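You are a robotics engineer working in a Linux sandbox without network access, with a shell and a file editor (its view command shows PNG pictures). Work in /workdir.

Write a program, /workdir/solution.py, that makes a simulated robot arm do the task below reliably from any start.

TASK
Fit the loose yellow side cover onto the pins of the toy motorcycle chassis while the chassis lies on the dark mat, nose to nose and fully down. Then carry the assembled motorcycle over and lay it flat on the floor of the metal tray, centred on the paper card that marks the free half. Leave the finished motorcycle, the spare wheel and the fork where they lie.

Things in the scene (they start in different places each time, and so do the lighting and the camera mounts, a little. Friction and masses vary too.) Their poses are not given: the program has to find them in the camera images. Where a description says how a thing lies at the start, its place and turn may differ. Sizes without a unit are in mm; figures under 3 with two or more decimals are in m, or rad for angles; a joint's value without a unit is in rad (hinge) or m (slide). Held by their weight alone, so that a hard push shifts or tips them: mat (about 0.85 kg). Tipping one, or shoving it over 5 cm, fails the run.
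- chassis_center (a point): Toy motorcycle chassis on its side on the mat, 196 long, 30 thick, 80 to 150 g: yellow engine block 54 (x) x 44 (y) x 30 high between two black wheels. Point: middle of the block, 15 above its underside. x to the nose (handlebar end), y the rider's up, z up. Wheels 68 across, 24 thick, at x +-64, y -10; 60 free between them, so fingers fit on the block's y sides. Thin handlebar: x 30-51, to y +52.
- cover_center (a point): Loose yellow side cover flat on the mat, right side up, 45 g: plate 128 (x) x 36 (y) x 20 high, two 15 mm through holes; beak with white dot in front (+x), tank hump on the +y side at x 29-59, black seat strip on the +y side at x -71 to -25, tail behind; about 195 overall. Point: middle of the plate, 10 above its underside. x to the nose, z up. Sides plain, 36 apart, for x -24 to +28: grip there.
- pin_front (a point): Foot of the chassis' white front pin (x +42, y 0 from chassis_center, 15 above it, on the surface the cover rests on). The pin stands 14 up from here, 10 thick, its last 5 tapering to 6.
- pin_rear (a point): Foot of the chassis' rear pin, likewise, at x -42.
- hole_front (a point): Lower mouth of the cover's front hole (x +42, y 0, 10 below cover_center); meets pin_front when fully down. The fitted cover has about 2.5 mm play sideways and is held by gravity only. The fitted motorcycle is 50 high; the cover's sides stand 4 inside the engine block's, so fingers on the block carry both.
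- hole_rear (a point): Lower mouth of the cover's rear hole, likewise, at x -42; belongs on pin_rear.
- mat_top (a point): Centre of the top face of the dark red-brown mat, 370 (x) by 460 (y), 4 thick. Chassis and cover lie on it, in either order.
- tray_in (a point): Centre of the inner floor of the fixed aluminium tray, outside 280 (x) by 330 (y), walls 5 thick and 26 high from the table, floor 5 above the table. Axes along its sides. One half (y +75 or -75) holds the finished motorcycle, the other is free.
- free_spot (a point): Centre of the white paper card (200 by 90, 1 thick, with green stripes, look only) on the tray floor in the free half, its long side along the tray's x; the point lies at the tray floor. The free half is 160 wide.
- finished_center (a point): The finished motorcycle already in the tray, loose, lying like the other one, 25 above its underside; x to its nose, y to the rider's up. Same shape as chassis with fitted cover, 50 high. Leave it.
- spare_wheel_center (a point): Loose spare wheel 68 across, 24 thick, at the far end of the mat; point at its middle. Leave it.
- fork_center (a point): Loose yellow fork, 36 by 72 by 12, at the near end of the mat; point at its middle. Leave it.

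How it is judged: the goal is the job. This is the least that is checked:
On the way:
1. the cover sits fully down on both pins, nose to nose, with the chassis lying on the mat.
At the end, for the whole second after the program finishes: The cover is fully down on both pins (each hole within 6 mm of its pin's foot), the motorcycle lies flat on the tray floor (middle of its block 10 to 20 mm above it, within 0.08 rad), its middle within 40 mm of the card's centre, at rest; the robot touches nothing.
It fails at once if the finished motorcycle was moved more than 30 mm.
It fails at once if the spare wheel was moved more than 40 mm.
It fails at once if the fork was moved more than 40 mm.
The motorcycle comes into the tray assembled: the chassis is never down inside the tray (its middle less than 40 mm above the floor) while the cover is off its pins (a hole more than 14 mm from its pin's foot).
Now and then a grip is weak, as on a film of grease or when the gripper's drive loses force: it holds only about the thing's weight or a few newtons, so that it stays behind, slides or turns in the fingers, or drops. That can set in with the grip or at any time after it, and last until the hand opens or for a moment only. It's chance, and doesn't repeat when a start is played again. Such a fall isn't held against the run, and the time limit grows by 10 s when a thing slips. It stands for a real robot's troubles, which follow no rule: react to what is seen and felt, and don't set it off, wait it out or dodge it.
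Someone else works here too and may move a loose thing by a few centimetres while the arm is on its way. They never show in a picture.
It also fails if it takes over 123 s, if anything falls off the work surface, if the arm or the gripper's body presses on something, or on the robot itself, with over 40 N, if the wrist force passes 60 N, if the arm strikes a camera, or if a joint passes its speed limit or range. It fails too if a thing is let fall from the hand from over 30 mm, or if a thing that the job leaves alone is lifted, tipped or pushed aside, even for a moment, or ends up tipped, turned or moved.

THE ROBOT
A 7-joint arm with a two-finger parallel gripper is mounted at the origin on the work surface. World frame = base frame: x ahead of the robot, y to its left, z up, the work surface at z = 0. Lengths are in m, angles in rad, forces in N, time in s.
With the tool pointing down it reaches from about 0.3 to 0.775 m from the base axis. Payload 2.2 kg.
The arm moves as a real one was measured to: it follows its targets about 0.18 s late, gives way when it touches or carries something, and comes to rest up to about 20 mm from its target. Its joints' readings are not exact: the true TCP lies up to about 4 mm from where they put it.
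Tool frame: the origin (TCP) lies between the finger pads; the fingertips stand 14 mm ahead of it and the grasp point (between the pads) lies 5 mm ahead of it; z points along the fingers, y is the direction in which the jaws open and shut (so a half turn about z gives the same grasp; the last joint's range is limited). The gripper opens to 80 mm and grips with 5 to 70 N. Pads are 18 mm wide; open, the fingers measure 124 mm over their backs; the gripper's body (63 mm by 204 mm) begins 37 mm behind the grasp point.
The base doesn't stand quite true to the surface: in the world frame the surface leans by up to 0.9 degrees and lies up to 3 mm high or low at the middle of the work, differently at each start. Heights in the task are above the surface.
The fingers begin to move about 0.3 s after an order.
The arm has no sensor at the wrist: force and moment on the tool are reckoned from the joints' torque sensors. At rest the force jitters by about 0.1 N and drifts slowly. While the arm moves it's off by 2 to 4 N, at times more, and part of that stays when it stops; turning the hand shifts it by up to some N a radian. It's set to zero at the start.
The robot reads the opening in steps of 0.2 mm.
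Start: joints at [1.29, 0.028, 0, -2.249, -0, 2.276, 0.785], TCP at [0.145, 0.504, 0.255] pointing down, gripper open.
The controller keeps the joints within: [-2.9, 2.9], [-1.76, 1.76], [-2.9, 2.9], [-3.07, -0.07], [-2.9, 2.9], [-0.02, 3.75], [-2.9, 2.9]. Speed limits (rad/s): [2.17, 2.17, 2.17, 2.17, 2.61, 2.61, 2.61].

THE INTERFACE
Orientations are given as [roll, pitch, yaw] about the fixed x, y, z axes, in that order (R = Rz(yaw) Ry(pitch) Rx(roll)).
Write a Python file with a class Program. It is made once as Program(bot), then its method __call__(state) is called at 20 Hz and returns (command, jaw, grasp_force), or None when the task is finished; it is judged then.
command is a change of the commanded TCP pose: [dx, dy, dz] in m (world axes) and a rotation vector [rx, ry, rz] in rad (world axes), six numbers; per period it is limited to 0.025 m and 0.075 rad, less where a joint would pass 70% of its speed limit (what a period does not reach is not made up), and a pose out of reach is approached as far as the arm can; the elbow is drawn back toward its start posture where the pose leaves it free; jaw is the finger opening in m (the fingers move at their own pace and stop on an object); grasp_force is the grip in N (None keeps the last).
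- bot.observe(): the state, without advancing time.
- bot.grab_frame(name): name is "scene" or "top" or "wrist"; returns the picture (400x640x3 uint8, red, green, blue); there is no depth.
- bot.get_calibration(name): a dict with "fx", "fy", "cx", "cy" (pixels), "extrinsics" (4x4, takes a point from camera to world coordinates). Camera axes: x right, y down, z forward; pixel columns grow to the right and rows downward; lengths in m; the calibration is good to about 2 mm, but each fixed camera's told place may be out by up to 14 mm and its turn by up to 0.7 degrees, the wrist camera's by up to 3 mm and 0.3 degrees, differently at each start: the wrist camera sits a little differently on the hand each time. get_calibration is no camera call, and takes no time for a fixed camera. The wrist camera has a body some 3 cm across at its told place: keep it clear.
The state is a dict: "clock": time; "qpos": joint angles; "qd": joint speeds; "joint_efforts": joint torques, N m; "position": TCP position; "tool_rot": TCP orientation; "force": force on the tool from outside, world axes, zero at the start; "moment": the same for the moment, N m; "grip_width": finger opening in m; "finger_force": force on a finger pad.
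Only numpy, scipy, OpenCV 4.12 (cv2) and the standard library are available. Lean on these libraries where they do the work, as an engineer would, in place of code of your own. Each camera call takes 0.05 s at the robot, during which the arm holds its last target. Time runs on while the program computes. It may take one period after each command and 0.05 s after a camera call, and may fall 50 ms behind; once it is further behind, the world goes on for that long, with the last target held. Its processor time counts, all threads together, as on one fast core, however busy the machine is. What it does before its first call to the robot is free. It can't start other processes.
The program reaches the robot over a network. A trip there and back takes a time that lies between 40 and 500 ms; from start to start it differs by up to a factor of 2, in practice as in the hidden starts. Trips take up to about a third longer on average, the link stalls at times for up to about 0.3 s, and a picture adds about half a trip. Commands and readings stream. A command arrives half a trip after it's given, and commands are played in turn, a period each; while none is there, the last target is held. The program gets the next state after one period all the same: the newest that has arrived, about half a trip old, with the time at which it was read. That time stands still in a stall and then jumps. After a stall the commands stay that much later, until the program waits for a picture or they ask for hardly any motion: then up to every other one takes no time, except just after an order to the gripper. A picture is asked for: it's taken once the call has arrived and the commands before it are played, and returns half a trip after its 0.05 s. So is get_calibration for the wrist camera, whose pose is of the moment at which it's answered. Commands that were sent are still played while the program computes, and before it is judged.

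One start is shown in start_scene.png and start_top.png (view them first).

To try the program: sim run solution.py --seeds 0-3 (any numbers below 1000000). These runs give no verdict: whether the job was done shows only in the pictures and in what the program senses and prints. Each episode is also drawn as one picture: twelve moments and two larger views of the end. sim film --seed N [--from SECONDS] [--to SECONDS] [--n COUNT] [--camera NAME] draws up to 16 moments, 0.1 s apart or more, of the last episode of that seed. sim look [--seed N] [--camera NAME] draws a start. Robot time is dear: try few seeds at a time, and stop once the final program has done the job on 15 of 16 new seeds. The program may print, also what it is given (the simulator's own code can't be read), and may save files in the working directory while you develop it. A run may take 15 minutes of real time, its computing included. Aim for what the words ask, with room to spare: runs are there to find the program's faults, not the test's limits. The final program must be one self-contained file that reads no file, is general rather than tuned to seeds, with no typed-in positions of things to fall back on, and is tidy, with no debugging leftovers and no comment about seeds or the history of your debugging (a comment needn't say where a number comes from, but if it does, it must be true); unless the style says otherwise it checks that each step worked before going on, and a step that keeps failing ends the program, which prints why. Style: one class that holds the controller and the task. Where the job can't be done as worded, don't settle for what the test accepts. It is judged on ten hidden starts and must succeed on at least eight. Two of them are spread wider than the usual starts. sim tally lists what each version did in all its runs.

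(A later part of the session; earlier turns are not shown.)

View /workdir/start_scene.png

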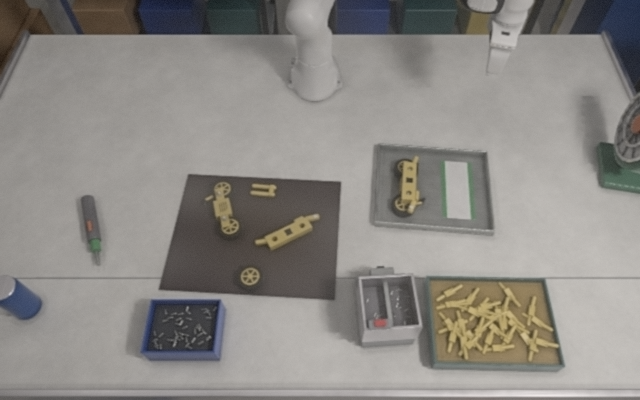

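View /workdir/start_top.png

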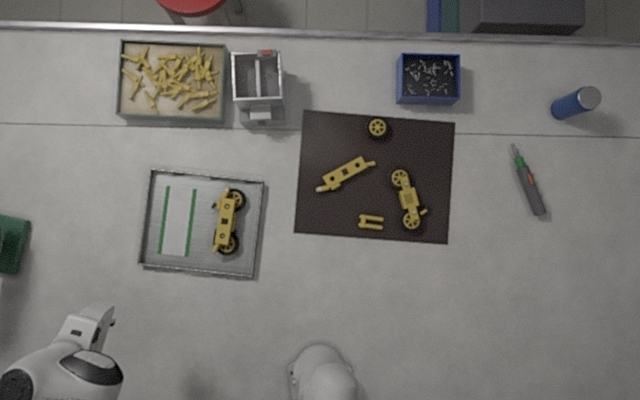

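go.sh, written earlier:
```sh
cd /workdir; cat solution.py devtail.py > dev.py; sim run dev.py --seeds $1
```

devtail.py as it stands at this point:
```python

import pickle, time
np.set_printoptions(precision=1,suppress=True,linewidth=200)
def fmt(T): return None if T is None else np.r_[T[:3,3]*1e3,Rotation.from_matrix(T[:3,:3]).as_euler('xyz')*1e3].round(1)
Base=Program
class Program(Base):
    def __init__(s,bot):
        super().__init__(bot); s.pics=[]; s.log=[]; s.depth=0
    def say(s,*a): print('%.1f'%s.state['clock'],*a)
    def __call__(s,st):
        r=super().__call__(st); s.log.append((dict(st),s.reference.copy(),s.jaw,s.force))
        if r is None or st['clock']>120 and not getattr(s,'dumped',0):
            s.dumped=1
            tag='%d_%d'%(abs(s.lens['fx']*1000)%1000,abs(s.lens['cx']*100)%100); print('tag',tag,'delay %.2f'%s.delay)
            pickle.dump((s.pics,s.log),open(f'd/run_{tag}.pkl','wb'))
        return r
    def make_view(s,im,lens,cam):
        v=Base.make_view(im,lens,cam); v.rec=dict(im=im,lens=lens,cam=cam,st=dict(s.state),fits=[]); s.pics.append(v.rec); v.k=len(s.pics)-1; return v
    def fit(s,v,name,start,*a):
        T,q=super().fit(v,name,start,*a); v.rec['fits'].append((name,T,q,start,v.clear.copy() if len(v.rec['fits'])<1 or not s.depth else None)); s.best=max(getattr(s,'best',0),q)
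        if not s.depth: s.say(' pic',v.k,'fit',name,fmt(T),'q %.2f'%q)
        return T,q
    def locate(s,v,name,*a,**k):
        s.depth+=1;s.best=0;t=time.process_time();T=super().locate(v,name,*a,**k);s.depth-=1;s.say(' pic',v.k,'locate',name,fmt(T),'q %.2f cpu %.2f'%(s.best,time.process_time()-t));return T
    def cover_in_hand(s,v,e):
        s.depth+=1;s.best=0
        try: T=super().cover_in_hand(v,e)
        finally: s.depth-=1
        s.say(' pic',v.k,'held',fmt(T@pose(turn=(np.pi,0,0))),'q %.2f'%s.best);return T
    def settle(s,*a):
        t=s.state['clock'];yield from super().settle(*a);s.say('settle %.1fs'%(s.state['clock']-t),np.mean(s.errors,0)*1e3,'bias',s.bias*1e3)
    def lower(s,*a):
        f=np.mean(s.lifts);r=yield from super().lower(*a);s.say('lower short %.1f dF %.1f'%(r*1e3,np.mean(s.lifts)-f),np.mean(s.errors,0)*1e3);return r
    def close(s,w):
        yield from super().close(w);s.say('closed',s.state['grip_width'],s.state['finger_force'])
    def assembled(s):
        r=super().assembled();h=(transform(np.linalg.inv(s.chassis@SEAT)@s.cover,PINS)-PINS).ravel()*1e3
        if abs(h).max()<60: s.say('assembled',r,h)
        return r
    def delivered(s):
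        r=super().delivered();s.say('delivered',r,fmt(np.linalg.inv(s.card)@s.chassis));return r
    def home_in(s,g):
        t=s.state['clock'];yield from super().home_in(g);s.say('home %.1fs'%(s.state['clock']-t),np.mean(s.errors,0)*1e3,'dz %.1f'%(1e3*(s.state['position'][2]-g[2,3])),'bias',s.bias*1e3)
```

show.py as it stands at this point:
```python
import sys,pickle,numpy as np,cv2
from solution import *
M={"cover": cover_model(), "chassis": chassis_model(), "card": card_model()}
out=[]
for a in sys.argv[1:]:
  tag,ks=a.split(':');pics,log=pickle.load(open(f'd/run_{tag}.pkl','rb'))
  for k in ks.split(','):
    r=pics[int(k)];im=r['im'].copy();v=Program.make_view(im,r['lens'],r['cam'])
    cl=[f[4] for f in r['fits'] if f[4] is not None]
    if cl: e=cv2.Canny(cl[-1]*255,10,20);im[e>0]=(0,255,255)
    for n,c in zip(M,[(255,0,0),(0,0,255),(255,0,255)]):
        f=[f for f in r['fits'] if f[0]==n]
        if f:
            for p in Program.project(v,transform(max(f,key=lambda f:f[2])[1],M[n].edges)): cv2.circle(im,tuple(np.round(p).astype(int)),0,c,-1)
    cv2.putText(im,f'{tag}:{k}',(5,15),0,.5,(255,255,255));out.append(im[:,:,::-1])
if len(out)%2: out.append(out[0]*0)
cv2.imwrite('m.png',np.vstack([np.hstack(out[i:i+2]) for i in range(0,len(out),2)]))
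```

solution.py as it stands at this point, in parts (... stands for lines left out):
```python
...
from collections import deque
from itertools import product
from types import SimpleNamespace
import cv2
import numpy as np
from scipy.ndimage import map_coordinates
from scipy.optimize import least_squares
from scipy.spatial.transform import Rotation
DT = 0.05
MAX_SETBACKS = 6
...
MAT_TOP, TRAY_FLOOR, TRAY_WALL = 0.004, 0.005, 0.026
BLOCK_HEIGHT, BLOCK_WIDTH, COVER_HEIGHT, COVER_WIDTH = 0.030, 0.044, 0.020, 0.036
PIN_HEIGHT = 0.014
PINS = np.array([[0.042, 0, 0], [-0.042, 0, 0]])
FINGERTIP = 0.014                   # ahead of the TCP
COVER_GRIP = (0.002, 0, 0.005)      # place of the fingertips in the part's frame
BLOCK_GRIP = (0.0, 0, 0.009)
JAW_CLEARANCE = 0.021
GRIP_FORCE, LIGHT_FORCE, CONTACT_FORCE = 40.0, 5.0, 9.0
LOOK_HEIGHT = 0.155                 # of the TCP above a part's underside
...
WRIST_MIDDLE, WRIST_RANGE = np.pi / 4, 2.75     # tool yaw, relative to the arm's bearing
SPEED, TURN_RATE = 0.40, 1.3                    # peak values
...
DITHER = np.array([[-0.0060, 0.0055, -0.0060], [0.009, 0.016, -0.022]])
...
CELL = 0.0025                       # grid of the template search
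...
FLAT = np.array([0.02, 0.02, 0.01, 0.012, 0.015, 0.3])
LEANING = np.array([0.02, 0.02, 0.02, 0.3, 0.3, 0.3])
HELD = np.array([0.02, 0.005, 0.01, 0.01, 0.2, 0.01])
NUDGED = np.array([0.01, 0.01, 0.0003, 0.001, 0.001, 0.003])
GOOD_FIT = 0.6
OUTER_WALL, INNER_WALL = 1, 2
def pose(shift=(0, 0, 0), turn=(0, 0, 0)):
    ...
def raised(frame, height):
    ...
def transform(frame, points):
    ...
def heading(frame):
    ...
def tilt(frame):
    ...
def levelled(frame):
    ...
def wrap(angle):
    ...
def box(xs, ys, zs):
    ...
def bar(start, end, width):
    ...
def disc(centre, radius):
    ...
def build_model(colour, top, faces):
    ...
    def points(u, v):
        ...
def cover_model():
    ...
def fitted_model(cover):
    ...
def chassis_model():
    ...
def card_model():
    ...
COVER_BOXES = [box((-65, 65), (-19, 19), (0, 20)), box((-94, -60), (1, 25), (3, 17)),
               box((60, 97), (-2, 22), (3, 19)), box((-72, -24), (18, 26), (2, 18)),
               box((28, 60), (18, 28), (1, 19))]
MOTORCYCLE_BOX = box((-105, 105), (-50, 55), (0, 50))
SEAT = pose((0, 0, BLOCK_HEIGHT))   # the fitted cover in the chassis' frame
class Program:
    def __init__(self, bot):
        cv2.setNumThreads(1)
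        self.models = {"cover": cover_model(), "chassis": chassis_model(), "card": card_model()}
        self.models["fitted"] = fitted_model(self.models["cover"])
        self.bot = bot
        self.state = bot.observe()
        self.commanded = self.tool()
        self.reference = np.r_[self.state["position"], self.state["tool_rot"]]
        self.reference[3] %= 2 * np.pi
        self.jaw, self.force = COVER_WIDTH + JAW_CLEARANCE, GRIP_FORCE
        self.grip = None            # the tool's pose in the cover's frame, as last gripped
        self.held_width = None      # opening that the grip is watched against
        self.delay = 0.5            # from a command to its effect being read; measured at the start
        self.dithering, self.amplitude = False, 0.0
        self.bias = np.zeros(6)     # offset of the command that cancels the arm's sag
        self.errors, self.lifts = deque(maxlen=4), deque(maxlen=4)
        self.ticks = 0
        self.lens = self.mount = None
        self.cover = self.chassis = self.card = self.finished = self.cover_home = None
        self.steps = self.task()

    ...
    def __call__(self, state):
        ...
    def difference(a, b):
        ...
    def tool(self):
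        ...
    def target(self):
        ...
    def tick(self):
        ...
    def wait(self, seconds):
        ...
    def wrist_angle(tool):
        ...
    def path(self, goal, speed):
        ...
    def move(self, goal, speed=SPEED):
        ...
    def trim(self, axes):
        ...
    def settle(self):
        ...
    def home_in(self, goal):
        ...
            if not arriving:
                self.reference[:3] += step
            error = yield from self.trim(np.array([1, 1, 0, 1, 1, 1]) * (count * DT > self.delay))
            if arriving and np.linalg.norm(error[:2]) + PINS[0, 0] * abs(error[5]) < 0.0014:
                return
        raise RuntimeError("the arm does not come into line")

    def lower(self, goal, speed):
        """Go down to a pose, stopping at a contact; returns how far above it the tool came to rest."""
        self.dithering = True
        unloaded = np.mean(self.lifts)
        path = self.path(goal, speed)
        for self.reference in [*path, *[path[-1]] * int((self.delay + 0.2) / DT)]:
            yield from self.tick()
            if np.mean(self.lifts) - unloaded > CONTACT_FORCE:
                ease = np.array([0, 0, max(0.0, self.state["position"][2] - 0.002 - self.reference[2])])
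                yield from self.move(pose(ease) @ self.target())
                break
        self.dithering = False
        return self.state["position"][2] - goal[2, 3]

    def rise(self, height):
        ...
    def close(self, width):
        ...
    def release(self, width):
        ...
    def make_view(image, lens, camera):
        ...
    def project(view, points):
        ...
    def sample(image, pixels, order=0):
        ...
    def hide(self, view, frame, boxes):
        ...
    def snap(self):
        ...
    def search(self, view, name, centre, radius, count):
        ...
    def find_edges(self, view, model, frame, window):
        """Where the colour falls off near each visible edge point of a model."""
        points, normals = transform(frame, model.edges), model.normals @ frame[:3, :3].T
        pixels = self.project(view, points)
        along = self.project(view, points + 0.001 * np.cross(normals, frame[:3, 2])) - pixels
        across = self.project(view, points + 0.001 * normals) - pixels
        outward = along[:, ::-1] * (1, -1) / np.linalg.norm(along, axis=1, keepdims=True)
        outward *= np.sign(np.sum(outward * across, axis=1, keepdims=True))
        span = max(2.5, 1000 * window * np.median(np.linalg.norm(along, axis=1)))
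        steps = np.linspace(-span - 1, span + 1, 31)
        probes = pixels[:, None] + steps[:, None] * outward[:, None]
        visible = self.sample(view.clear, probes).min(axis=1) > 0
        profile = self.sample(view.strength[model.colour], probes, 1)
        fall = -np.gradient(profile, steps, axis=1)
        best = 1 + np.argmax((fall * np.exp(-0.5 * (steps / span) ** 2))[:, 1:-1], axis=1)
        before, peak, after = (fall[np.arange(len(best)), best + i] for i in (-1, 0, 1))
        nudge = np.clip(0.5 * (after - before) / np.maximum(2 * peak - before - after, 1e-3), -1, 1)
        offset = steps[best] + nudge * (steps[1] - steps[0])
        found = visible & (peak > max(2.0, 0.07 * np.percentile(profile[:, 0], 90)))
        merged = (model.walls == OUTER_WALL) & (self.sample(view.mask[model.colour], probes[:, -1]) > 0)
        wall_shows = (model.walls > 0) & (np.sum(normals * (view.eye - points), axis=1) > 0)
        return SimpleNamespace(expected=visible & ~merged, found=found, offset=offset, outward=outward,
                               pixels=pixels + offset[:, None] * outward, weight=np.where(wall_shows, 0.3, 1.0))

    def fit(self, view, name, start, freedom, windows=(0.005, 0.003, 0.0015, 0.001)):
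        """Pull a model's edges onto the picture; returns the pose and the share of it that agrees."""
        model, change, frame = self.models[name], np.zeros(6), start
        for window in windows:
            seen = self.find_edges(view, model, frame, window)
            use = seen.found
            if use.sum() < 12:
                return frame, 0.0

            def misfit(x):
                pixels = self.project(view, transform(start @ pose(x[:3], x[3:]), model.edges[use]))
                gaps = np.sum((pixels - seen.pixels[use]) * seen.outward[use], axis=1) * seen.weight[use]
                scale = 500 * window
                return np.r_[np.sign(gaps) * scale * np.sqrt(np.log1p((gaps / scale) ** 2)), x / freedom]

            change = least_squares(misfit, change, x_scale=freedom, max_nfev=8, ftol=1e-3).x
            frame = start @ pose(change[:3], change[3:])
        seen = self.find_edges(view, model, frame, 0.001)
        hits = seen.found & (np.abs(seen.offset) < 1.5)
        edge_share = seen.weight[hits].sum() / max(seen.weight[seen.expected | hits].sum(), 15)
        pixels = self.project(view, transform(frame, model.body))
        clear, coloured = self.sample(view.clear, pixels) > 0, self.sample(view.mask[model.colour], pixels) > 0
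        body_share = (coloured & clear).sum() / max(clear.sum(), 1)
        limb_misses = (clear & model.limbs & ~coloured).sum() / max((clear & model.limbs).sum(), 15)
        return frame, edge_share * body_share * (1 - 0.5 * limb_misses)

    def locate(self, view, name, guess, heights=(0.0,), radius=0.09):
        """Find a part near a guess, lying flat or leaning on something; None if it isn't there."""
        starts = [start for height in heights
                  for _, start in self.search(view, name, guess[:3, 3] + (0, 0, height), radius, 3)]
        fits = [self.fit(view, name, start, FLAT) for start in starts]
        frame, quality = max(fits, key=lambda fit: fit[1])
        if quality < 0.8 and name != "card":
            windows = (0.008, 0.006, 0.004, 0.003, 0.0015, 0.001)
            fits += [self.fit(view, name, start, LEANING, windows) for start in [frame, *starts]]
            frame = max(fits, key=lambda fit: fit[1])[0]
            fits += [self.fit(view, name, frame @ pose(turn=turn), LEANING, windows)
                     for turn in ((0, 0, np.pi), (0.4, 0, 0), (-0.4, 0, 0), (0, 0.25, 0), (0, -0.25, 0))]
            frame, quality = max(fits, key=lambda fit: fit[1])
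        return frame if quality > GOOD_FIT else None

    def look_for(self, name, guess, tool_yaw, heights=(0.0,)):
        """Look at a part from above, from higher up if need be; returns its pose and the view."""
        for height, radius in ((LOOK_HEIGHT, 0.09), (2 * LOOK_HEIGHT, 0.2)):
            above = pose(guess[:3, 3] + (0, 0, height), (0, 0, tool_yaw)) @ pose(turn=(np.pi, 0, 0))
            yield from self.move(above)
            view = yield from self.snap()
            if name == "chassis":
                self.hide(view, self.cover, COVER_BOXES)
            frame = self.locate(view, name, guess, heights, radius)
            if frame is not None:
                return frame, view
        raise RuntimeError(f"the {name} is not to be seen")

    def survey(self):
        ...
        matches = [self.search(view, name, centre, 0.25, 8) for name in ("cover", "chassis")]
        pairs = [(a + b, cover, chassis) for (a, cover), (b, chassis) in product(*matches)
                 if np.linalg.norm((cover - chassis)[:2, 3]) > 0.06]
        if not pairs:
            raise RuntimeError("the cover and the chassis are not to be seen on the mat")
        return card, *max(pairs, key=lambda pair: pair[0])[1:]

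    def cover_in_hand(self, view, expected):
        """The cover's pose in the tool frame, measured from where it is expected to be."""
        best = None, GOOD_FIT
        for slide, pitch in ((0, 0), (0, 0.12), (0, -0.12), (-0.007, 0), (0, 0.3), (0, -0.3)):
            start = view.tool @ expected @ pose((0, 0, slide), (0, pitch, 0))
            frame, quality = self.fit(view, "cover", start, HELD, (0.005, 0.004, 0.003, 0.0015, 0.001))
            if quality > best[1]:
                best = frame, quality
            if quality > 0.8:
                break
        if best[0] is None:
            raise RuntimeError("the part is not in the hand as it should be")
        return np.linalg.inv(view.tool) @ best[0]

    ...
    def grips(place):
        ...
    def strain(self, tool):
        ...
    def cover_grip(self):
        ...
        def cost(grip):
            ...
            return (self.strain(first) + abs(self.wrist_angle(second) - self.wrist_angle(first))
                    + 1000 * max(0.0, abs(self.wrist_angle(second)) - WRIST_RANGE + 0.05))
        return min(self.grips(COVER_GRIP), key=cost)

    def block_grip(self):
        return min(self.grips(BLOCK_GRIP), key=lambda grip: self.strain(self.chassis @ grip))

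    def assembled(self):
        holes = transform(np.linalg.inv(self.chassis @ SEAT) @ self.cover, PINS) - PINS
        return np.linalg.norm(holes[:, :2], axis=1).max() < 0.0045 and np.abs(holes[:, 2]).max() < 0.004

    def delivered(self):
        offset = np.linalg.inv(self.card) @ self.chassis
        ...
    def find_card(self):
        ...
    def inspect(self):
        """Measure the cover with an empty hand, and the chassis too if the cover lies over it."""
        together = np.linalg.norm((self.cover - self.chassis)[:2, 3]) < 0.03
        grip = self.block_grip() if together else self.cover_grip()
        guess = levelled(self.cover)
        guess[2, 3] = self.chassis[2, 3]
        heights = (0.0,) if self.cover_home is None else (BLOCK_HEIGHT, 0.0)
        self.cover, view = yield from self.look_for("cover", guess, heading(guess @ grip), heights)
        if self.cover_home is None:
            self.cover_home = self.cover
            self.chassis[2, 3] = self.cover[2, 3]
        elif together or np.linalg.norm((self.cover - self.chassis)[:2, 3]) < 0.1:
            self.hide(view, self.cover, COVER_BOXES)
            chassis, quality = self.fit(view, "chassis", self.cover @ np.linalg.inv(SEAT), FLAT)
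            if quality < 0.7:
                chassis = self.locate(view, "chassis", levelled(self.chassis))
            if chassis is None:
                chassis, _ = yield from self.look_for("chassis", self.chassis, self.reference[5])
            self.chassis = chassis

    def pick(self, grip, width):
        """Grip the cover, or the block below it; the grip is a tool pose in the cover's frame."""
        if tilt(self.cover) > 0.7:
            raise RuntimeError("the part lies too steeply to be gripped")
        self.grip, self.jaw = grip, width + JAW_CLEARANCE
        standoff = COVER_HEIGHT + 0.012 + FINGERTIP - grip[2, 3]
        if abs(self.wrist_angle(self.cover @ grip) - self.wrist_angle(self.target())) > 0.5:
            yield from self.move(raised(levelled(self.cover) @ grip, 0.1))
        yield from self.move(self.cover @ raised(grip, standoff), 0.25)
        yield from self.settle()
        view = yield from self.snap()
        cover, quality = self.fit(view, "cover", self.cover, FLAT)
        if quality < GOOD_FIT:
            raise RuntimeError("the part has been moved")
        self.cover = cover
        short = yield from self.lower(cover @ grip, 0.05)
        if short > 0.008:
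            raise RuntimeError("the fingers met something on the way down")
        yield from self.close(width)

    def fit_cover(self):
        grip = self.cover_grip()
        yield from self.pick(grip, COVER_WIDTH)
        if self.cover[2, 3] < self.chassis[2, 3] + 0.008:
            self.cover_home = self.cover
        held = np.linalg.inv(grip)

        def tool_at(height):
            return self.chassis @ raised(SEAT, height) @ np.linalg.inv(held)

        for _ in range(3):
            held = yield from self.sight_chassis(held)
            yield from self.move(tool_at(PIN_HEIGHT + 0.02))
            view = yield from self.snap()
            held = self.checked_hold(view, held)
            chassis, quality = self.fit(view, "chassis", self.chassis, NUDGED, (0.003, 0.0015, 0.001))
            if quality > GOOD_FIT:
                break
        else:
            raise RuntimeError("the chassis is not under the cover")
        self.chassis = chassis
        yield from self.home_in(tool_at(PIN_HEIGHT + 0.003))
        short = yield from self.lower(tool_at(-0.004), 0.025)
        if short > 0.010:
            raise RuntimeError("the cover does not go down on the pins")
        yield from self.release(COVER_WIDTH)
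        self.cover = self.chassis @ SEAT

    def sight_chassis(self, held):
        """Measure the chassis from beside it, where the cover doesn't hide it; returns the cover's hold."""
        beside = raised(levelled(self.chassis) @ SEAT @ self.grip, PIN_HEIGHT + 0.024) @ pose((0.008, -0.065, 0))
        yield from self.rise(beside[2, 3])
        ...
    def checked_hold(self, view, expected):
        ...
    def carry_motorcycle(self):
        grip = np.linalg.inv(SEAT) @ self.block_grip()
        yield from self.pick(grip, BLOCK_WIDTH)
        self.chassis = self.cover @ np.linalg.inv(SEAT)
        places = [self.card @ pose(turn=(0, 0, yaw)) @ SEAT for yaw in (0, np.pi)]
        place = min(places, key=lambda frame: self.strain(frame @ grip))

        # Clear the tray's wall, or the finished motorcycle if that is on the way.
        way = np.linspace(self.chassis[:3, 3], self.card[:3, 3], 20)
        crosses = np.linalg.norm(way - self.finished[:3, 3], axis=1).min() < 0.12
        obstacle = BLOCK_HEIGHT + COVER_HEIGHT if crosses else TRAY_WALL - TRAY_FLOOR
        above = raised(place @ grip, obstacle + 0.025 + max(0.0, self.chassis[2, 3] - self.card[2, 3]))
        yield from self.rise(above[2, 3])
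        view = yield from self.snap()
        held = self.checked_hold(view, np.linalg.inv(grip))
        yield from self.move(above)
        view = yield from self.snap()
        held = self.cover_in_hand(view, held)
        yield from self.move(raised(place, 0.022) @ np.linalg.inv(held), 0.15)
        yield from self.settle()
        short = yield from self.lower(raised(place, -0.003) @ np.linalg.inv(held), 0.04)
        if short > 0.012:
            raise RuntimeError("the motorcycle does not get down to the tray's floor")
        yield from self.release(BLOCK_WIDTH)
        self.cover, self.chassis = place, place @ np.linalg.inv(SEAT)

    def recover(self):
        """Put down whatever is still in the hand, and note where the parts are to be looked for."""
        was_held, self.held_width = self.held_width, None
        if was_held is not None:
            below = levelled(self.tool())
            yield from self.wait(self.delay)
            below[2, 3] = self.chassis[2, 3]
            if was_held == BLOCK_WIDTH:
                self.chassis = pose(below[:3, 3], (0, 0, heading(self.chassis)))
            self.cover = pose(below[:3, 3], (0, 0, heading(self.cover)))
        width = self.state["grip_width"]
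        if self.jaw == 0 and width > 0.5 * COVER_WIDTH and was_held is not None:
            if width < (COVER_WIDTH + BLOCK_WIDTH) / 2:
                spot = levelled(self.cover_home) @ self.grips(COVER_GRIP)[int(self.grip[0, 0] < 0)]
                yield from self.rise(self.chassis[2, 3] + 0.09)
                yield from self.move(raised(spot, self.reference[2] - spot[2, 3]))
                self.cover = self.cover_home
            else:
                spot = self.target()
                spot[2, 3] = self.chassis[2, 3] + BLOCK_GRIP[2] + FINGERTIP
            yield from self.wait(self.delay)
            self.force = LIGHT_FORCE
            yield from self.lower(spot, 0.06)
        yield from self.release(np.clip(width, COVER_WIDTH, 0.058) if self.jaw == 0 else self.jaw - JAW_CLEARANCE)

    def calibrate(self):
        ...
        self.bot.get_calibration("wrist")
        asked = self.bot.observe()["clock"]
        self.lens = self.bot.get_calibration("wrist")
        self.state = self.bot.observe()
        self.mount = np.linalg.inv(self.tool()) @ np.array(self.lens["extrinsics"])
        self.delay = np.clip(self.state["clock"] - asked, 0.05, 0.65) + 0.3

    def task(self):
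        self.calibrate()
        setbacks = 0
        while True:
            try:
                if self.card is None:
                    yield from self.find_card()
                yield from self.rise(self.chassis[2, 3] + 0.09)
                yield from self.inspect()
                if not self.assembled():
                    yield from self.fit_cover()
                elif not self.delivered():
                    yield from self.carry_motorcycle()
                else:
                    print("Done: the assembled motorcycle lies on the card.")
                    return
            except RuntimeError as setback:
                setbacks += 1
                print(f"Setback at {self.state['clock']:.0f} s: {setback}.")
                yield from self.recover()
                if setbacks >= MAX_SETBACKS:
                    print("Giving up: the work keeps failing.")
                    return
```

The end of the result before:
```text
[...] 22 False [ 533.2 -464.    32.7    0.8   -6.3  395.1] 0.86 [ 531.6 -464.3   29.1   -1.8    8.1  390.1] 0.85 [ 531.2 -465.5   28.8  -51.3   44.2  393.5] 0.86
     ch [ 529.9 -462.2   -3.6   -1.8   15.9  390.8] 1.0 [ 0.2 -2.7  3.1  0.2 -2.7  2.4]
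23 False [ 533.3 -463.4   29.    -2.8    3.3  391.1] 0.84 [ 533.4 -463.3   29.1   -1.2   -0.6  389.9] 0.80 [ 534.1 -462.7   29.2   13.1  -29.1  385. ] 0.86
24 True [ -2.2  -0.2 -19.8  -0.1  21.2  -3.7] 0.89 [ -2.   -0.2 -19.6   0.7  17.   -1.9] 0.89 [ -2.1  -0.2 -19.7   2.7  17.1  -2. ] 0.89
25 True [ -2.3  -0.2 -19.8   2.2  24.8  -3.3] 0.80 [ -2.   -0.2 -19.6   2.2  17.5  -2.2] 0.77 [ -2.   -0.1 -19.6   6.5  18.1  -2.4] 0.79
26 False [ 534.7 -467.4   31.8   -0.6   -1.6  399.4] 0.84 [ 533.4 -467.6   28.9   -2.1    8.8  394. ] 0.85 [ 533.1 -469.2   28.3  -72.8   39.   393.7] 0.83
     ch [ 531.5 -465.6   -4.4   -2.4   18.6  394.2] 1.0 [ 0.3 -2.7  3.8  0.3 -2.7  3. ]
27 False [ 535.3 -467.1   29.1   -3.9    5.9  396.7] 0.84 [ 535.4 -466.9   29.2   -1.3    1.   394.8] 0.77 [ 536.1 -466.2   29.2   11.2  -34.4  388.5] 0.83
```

```bash
cd /workdir; python3 - <<'E'
s=open('solution.py').read()
def R(a,b):
    global s
    assert a in s,a
    s=s.replace(a,b)
def B(a,b,new):
    global s
    i=s.index(a);j=s.index(b,i);s=s[:i]+new+s[j:]
R("found=found, offset=offset, outward","found=found, outward")
R("SimpleNamespace(expected=visible & ~merged, found=found,","SimpleNamespace(expected=visible & ~merged, found=found, hits=found & (np.abs(offset) < 0.6 * span),\n                              ")
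R('''        hits = seen.found & (np.abs(seen.offset) < 1.5)
        edge_share = seen.weight[hits].sum() / max(seen.weight[seen.expected | hits].sum(), 15)''','''        edge_share = seen.weight[seen.hits].sum() / max(seen.weight[seen.expected | seen.hits].sum(), 15)''')
B("        if quality < 0.8 and name","    def look_for",'''        if quality < 0.75 and name != "card":
            windows = (0.008, 0.006, 0.004, 0.003, 0.0015, 0.001)
            fits = [self.fit(view, name, start, LEANING, windows) for start in [frame, *starts]]
            leaning = max(fits, key=lambda fit: fit[1])[0]
            fits += [self.fit(view, name, leaning @ pose(turn=turn), LEANING, windows)
                     for turn in ((0, 0, np.pi), (0.4, 0, 0), (-0.4, 0, 0), (0, 0.25, 0), (0, -0.25, 0))]
            frame, quality = max([(frame, quality + 0.05), *fits], key=lambda fit: fit[1])
        return frame if quality > GOOD_FIT else None

''')
R('''    def cover_in_hand(self, view, expected):''','''    def cover_in_hand(self, view, expected):''')
R('''frame, quality = self.fit(view, "cover", start, HELD''','''frame, quality = self.fit(view, "fitted", start, HELD''')
R("            if quality > 0.8:\n","            if quality > 0.75:\n")
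R("max() < 0.0045 and np.abs(holes[:, 2]).max() < 0.004","max() < 0.005 and np.abs(holes[:, 2]).max() < 0.007")
R('''    def assembled(self):''','''    def apart(self):
        return np.linalg.norm((self.cover - self.chassis)[:2, 3])

    def cover_name(self):
        return "fitted" if self.apart() < 0.06 else "cover"

    def assembled(self):''')
R("together = np.linalg.norm((self.cover - self.chassis)[:2, 3]) < 0.03","together = self.apart() < 0.03")
R("elif together or np.linalg.norm((self.cover - self.chassis)[:2, 3]) < 0.1:","elif together or self.apart() < 0.1:")
R('self.look_for("cover", guess','self.look_for(self.cover_name(), guess')
R('self.fit(view, "cover", self.cover, FLAT)','self.fit(view, self.cover_name(), self.cover, FLAT)')
R('''    def lower(self, goal, speed):
        """Go down to a pose, stopping at a contact; returns how far above it the tool came to rest."""
        self.dithering = True
        unloaded = np.mean(self.lifts)
        path = self.path(goal, speed)
        for self.reference in [*path, *[path[-1]] * int((self.delay + 0.2) / DT)]:
''','''    def lower(self, goal, speed):
        """Go down to a pose, stopping at a contact; returns how far above it the tool came to rest."""
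        unloaded = np.mean(self.lifts)
        path = self.path(goal, speed)
        for count, self.reference in enumerate([*path, *[path[-1]] * int((self.delay + 0.2) / DT)]):
            self.dithering = count < len(path) or self.held_width is None
''')
R('''        self.cover = self.chassis @ SEAT

''','''        self.cover = self.chassis @ SEAT
        yield from self.inspect()
        if not self.assembled():
            raise RuntimeError("the cover is not fully down on both pins")

''')
R('''place @ np.linalg.inv(SEAT)

''','''place @ np.linalg.inv(SEAT)
        yield from self.inspect()
        if not (self.assembled() and self.delivered()):
            raise RuntimeError("the motorcycle does not lie flat on the card")

''')
R('''        together = self.apart()''','''        yield from self.rise(self.chassis[2, 3] + 0.09)
        together = self.apart()''')
B("    def task(self):","@@@",'') if False else None
s=s[:s.index("    def task(self):")]+'''    def task(self):
        self.calibrate()
        for _ in range(MAX_SETBACKS):
            try:
                if self.card is None:
                    yield from self.find_card()
                if not self.measured:
                    yield from self.inspect()
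                if not self.assembled():
                    yield from self.fit_cover()
                if not self.delivered():
                    yield from self.carry_motorcycle()
                print("Done: the assembled motorcycle lies on the card.")
                return
            except RuntimeError as setback:
                print(f"Setback at {self.state['clock']:.0f} s: {setback}.")
                yield from self.recover()
        print("Giving up: the work keeps failing.")
'''
R("        self.ticks = 0\n","        self.ticks = 0\n        self.measured = False       # whether the parts' poses are from a look since they were last handled\n")
R('''            self.chassis = chassis

    def pick(self, grip, width):
        """Grip the cover, or the block below it; the grip is a tool pose in the cover's frame."""
''','''            self.chassis = chassis
        self.measured = True

    def pick(self, grip, width):
        """Grip the cover, or the block below it; the grip is a tool pose in the cover's frame."""
        self.measured = False
''')
open('solution.py','w').write(s)
s=open('devtail.py').read()
R("tag='%d_%d'%(abs(s.lens['fx']*1000)%1000,abs(s.lens['cx']*100)%100)","tag='%d'%(int(s.pics[0]['im'].sum())%10000)")
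open('devtail.py','w').write(s)
s=open('show.py').read()
R('"card": card_model()}','"card": card_model()};M["fitted"]=fitted_model(M["cover"])');R("(255,0,255)]","(255,0,255),(255,0,0)]")
open('show.py','w').write(s)
E
sh go.sh 1-3
```

```text
seed 1: ran (46.43 s, 1.38 s of it while the program computed)
  peaks (forces smoothed over 0.04 s; joint_speed as a share of its limit): {'wrist_N': 7.9, 'joint_speed': 0.48}
  printed:
    3.4  pic 1 locate card [544.  442.3   4.6  -6.1  -2.9  75. ] q 0.98 cpu 0.12
    6.5  pic 2 locate cover [ 499.9 -120.2    5.5   -0.7   11.7 2289.6] q 0.91 cpu 0.11
    8.7 settle 1.3s [ 1.5 -1.1  2.1  7.4  2.6 -5.2] bias [ 2.9 -1.2  1.9  8.7 -0.3 -5. ]
    9.5  pic 3 fit cover [ 500.1 -117.9    4.3    2.1    3.  2289.2] q 0.90
    11.0 lower short 2.5 dF -0.9 [ 3.2 -1.7 -2.9 -0.8 -1.8 -1.5]
    11.9 closed 0.035639 39.99448120594025
    16.1  pic 4 held [   2.9   -2.3   20.7   -3.1   22.9 3137.2] q 0.90
    16.1  pic 4 locate chassis [  482.4  -318.4     2.2   -12.8   -21.7 -2008.7] q 0.90 cpu 0.12
    17.8  pic 5 held [   2.9   -2.3   20.7   -4.1   23.3 3136.7] q 0.84
    17.8  pic 5 fit chassis [  483.   -317.2     2.1   -12.8   -21.7 -2008.5] q 1.00
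    20.9 home 3.1s [-0.8  0.8 -2.4 -0.4 -1.8 -2.8] dz 1.8 bias [  3.4  -4.1   1.9 -11.4  -0.1   1. ]
    22.9 lower short 6.9 dF 6.5 [-0.4  1.7 -6.9  4.8  2.5  1.5]
    25.6  pic 6 locate fitted [  482.8  -320.2    35.3    -2.9   -12.1 -2021.8] q 0.81 cpu 0.21
    25.6  pic 6 fit chassis [  481.4  -319.1     2.9    -2.1   -28.6 -2016.3] q 1.00
    25.6 assembled True [1.3 1.4 1.7 1.3 1.9 3. ]
    25.6 delivered False [ -119.4  -754.5    -6.     -7.6   -24.7 -2091.1]
    27.2 settle 0.6s [ 0.8  0.2  1.5 -1.5 -0.  -6.7] bias [  3.4  -4.1   2.  -11.4  -0.1   0.7]
    28.0  pic 7 fit fitted [  484.3  -319.     34.9    -5.1   -18.3 -2015.7] q 0.80
    30.3 lower short 1.8 dF 1.2 [ 1.5 -1.  -2.5  1.3  0.3 -0.5]
    31.2 closed 0.043810999999999996 39.99193489551544
    32.7  pic 8 held [   1.1   -0.5   -5.9   -4.3    9.9 3136.2] q 0.81
    Setback at 36 s: the part is not in the hand as it should be.
    40.0 lower short 6.3 dF 0.7 [-0.4  7.6 -6.3 15.7 -7.6  3.5]
    44.7  pic 10 locate fitted [542.7 434.1  33.4  -3.9   1.9  70.3] q 0.90 cpu 0.20
    44.7  pic 10 fit chassis [540.8 432.7   2.9  -4.    5.2  69.6] q 0.77
    44.7 assembled True [1.9 1.2 0.6 1.9 1.1 0.4]
    44.7 delivered True [-3.9 -9.3 -1.8  2.1  8.1 -5.3]
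    Done: the assembled motorcycle lies on the card.
    tag 4903 delay 0.49
seed 2: ran (107.99 s, 2.57 s of it while the program computed)
  peaks (forces smoothed over 0.04 s; joint_speed as a share of its limit): {'wrist_N': 7.21, 'joint_speed': 0.45}
  printed:
    3.7  pic 1 locate card [434.5 221.9   5.7  -3.5 -14.  -77.1] q 1.00 cpu 0.12
    6.9  pic 2 locate cover [  437.1  -299.     -0.      1.8    -7.8 -1877. ] q 0.88 cpu 0.11
    9.3 settle 1.6s [ 1.  -1.   2.5  6.3 -3.  -6.6] bias [ 3.1 -2.6  2.7  8.1 -7.7 -7.5]
    10.3  pic 3 fit cover [  437.8  -297.6    -0.5     1.3    -5.2 -1873.4] q 0.90
    11.9 lower short 2.8 dF 0.1 [ 2.2 -2.6 -3.3 -2.5 -2.5  1.2]
    12.9 closed 0.035639 39.988197684288025
    17.3  pic 4 held [ -1.8   0.2  20.4   0.  -10.2   1.1] q 0.90
    17.3  pic 4 locate chassis [ 523.7 -446.5   -2.4   10.7   15.4  381.7] q 0.81 cpu 0.12
    19.0  pic 5 held [-1.7  0.2 20.3  1.6 -9.1  1.2] q 0.79
    19.0  pic 5 fit chassis [ 525.3 -445.9   -2.6   10.8   15.5  385.1] q 1.00
    22.3 home 3.3s [-0.4  0.6 -2.8 -3.4 -4.5 -3.7] dz 2.9 bias [ 2.7 -4.1  2.7 -4.4  6.5  1.8]
    24.2 lower short 5.9 dF 4.2 [ 0.3  1.  -5.9  0.3 -2.2 -0.8]
    27.1  pic 6 locate fitted [ 523.5 -449.    28.8   -2.3   11.4  382.2] q 0.85 cpu 0.21
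    27.1  pic 6 fit chassis [ 523.  -447.7   -3.5   -2.4   18.6  380.6] q 1.00
    27.1 assembled True [-0.5 -1.4  2.6 -0.5 -1.5  2. ]
    27.1 delivered False [ 139.6 -660.8  -13.5    6.9   29.6  457.9]
    28.8 settle 0.7s [ 0.7 -0.1  2.2 -3.4 -5.5 -1.2] bias [ 2.8 -4.1  2.9 -4.5  6.3  1.7]
    29.7  pic 7 fit fitted [ 525.1 -447.9   29.1   -2.7    6.   381.7] q 0.80
    32.0 lower short 3.1 dF -0.6 [ 1.9 -1.3 -3.3  1.7 -8.7 -2.4]
    33.0 closed 0.043810999999999996 39.994863867759705
    Setback at 34 s: the part is not in the hand as it should be.
    37.6 lower short 2.1 dF 2.9 [ 1.2 -1.  -2.4  2.  -7.1 -2.3]
    40.7  pic 9 locate fitted [ 525.2 -452.8   29.4   -2.4    7.9  379.1] q 0.84 cpu 0.22
    40.7  pic 9 fit chassis [ 524.8 -451.5   -2.8   -2.3   15.7  379.1] q 1.00
    40.7 assembled True [-0.6 -1.4  2.5 -0.6 -1.4  1.8]
    40.7 delivered False [ 141.7 -664.4  -12.8    7.    26.7  456.4]
    42.4 settle 0.8s [-2.   0.2  2.2  1.3 -8.2 -2.9] bias [ 2.6 -4.1  3.1 -4.5  5.4  1.4]
    43.3  pic 10 fit fitted [ 526.6 -450.9   28.9   -2.5    1.2  378.9] q 0.82
    45.6 lower short 4.2 dF -1.1 [ 1.7 -0.7 -3.9  3.4 -7.4 -2.4]
    46.6 closed 0.043810999999999996 39.9916809797287
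    Setback at 48 s: the part is not in the hand as it should be.
    51.4 lower short 2.2 dF -0.4 [ 1.3 -1.  -2.   2.  -6.8 -2.2]
    54.3  pic 12 locate fitted [ 526.2 -454.8   30.2   -2.6    4.6  376.6] q 0.83 cpu 0.19
    54.3  pic 12 fit chassis [ 525.4 -453.7   -2.8   -2.9   15.7  376.3] q 1.00
    54.3 assembled True [-0.2 -1.4  3.4 -0.2 -1.4  2.5]
    54.3 delivered False [ 142.5 -666.6  -12.9    6.3   26.8  453.5]
    55.9 settle 0.7s [-2.1 -0.   2.1 -0.7 -7.4 -2.1] bias [ 2.5 -4.1  3.2 -4.5  5.1  1.3]
    56.9  pic 13 fit fitted [ 527.3 -453.    28.9   -2.9   -5.3  373.4] q 0.85
    59.2 lower short 1.9 dF -0.1 [ 1.1 -0.8 -2.6  3.8 -6.3 -2.3]
    60.2 closed 0.043810999999999996 39.97946083545685
    Setback at 62 s: the part is not in the hand as it should be.
    64.9 lower short 1.2 dF 2.6 [ 1.8 -1.2 -1.6  1.8 -7.  -2.1]
    67.9  pic 15 locate fitted [ 525.9 -456.4   28.5   -1.2   10.3  371.2] q 0.87 cpu 0.20
    67.9  pic 15 fit chassis [ 525.8 -455.3   -2.9   -0.2   17.2  371.2] q 1.00
    67.9 assembled True [-0.8 -1.1  1.6 -0.8 -1.1  1.1]
    67.9 delivered False [ 143.  -668.1  -12.9    8.9   28.3  448.5]
    69.5 settle 0.7s [-1.6  0.1  1.8 -6.8 -1.4 -0.8] bias [ 2.4 -4.1  3.3 -4.8  5.   1.3]
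    70.5  pic 16 fit fitted [ 527.6 -454.7   28.9   -2.     2.9  371.5] q 0.81
    72.8 lower short 3.1 dF 1.9 [ 1.3 -1.  -2.6  2.8 -5.4 -1.7]
    73.8 closed 0.043810999999999996 39.991793632507324
    Setback at 75 s: the part is not in the hand as it should be.
    78.5 lower short 6.9 dF 1.1 [ 1.  -0.  -6.9  4.2 -4.4 -1.5]
    81.4  pic 18 locate fitted [ 526.7 -459.4   29.1   -0.5   12.3  369.9] q 0.85 cpu 0.20
    81.4  pic 18 fit chassis [ 526.3 -458.5   -3.2   -0.4   19.2  366.9] q 1.00
    81.4 assembled True [-0.5 -0.9  2.6 -0.5 -1.2  2. ]
    81.4 delivered False [ 143.7 -671.2  -13.3    8.7   30.3  444.2]
    83.1 settle 0.7s [-1.4 -0.1  2.  -2.4 -3.9 -1.2] bias [ 2.3 -4.1  3.4 -5.   4.8  1.2]
    84.0  pic 19 fit fitted [ 528.  -457.8   29.1   -1.2    9.7  371.2] q 0.80
    86.3 lower short 2.1 dF 1.9 [ 1.2 -1.1 -2.7  1.3 -3.5 -0.6]
    87.3 closed 0.043810999999999996 39.99884247779846
    Setback at 89 s: the part is not in the hand as it should be.
    92.0 lower short 5.2 dF 2.0 [ 1.1 -0.6 -5.2  1.9 -3.7 -0.6]
    95.0  pic 21 locate fitted [ 527.1 -461.5   29.7   -2.3    7.5  368.6] q 0.83 cpu 0.19
    95.0  pic 21 fit chassis [ 526.7 -460.7   -2.9   -2.    17.3  365.6] q 1.00
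    95.0 assembled True [-0.5 -0.9  3.1 -0.5 -1.2  2.2]
    95.0 delivered False [ 144.3 -673.3  -13.     7.1   28.4  442.9]
    96.6 settle 0.7s [-1.8  0.1  1.4  1.2 -6.7 -0.4] bias [ 2.2 -4.1  3.4 -4.9  4.5  1.2]
    97.6  pic 22 fit fitted [ 528.4 -459.8   29.    -3.1    2.5  368. ] q 0.78
    99.9 lower short 3.1 dF 1.3 [ 1.4 -0.8 -3.   3.6 -5.2 -2. ]
    100.9 closed 0.043810999999999996 39.995176792144775
    Setback at 102 s: the part is not in the hand as it should be.
    105.6 lower short 1.9 dF 1.0 [ 1.9 -1.7 -2.4  0.8 -7.2 -1.7]
    Giving up: the work keeps failing.
    tag 436 delay 0.54
seed 3: ran (45.76 s, 1.63 s of it while the program computed)
  peaks (forces smoothed over 0.04 s; joint_speed as a share of its limit): {'wrist_N': 8.15, 'joint_speed': 0.39}
  printed:
    3.3  pic 1 locate card [  469.6   408.1     4.9     0.1    20.4 -3081.5] q 1.00 cpu 0.12
    5.7  pic 2 locate cover [545.9   1.    4.1   1.8 -12.1 402.2] q 0.86 cpu 0.10
    8.1 settle 1.6s [ 0.7 -1.   2.6  2.7  6.5 -2.4] bias [ 1.6 -1.1  2.6  4.6  3.8 -0.2]
    9.0  pic 3 fit cover [546.2   2.3   3.7  -4.8 -16.4 405.1] q 0.91
    10.6 lower short 2.9 dF 1.3 [ 3.5 -0.4 -3.1 -1.5 -2.1 -4.3]
    11.5 closed 0.035639 39.99823451042175
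    16.0  pic 4 held [ -0.1   0.2  20.6   1.4 -13.9   5.2] q 0.84
    16.0  pic 4 locate chassis [  535.8  -210.1     0.6    26.9    12.1 -2097.9] q 0.86 cpu 0.12
    17.6  pic 5 held [  0.1   0.2  20.4   2.2 -13.5   8. ] q 0.80
    17.6  pic 5 fit chassis [  535.5  -211.6     0.6    27.1    12.  -2091.6] q 0.99
    21.5 home 3.9s [ 1.2 -0.6 -0.3  1.1  3.1  0.6] dz 0.1 bias [ 3.9 -3.2  2.6  7.2 -9.9 -2.8]
    23.5 lower short 6.5 dF 5.1 [ 1.3  0.8 -6.5  1.3  0.2  2.9]
    26.2  pic 6 locate fitted [  532.8  -214.6    32.6     3.7    -7.4 -2095.9] q 0.85 cpu 0.22
    26.2  pic 6 fit chassis [  534.3  -212.      1.2     7.9     4.6 -2086.8] q 0.69
    26.2  pic 6 locate chassis [  534.3  -212.      1.      4.1     6.6 -2086.9] q 0.73 cpu 0.28
    26.2 assembled True [ 2.8 -0.3  2.3  2.8  0.5  1.1]
    26.2 delivered False [-27.2 622.8  -4.6 -13.   -4.5 994.6]
    28.2 settle 0.7s [ 0.1 -0.4  1.3 -5.6 -1.4 -3.7] bias [  3.9  -3.2   2.6   6.9 -10.   -3. ]
    29.1  pic 7 fit fitted [  532.9  -213.1    33.1     4.1    -4.4 -2091.9] q 0.70
    31.4 lower short 2.8 dF 1.2 [ 1.7 -0.8 -2.9 -0.4 -0.3  2.5]
    32.3 closed 0.043810999999999996 39.95012640953064
    33.9  pic 8 held [-0.5  0.7 -5.6 -0.3  1.2 -0.3] q 0.63
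    37.2  pic 9 held [-0.5  0.7 -6.2 -0.9 -7.2 -0. ] q 0.81
    39.6 settle 1.8s [-1.   1.3  2.3 -6.3  9.4  4.8] bias [3.7 1.7 5.3 3.8 2.4 8. ]
    41.2 lower short 4.9 dF 1.5 [ 0.2  2.1 -4.9  4.4  0.6 -4.4]
    44.1  pic 10 locate fitted [469.8 405.1  35.    3.5 -21.9  59. ] q 0.90 cpu 0.20
    44.1  pic 10 fit chassis [467.9 404.8   3.6   5.2 -19.2  63.8] q 0.96
    44.1 assembled True [2.5 0.2 1.5 2.5 0.6 1.2]
    44.1 delivered True [    1.9     3.2    -1.3     5.4     1.2 -3137.9]
    Done: the assembled motorcycle lies on the card.
    tag 2154 delay 0.53
seed 1 drawn, picture: /workdir/pics/film_10_1.png
seed 2 drawn, picture: /workdir/pics/film_10_2.png
seed 3 drawn, picture: /workdir/pics/film_10_3.png
3 run
```

```bash
cd /workdir; python3 show.py 4903:8,9 436:8,11 2154:6,7,8,9 4903:10 2154:10
```

View /workdir/m.png

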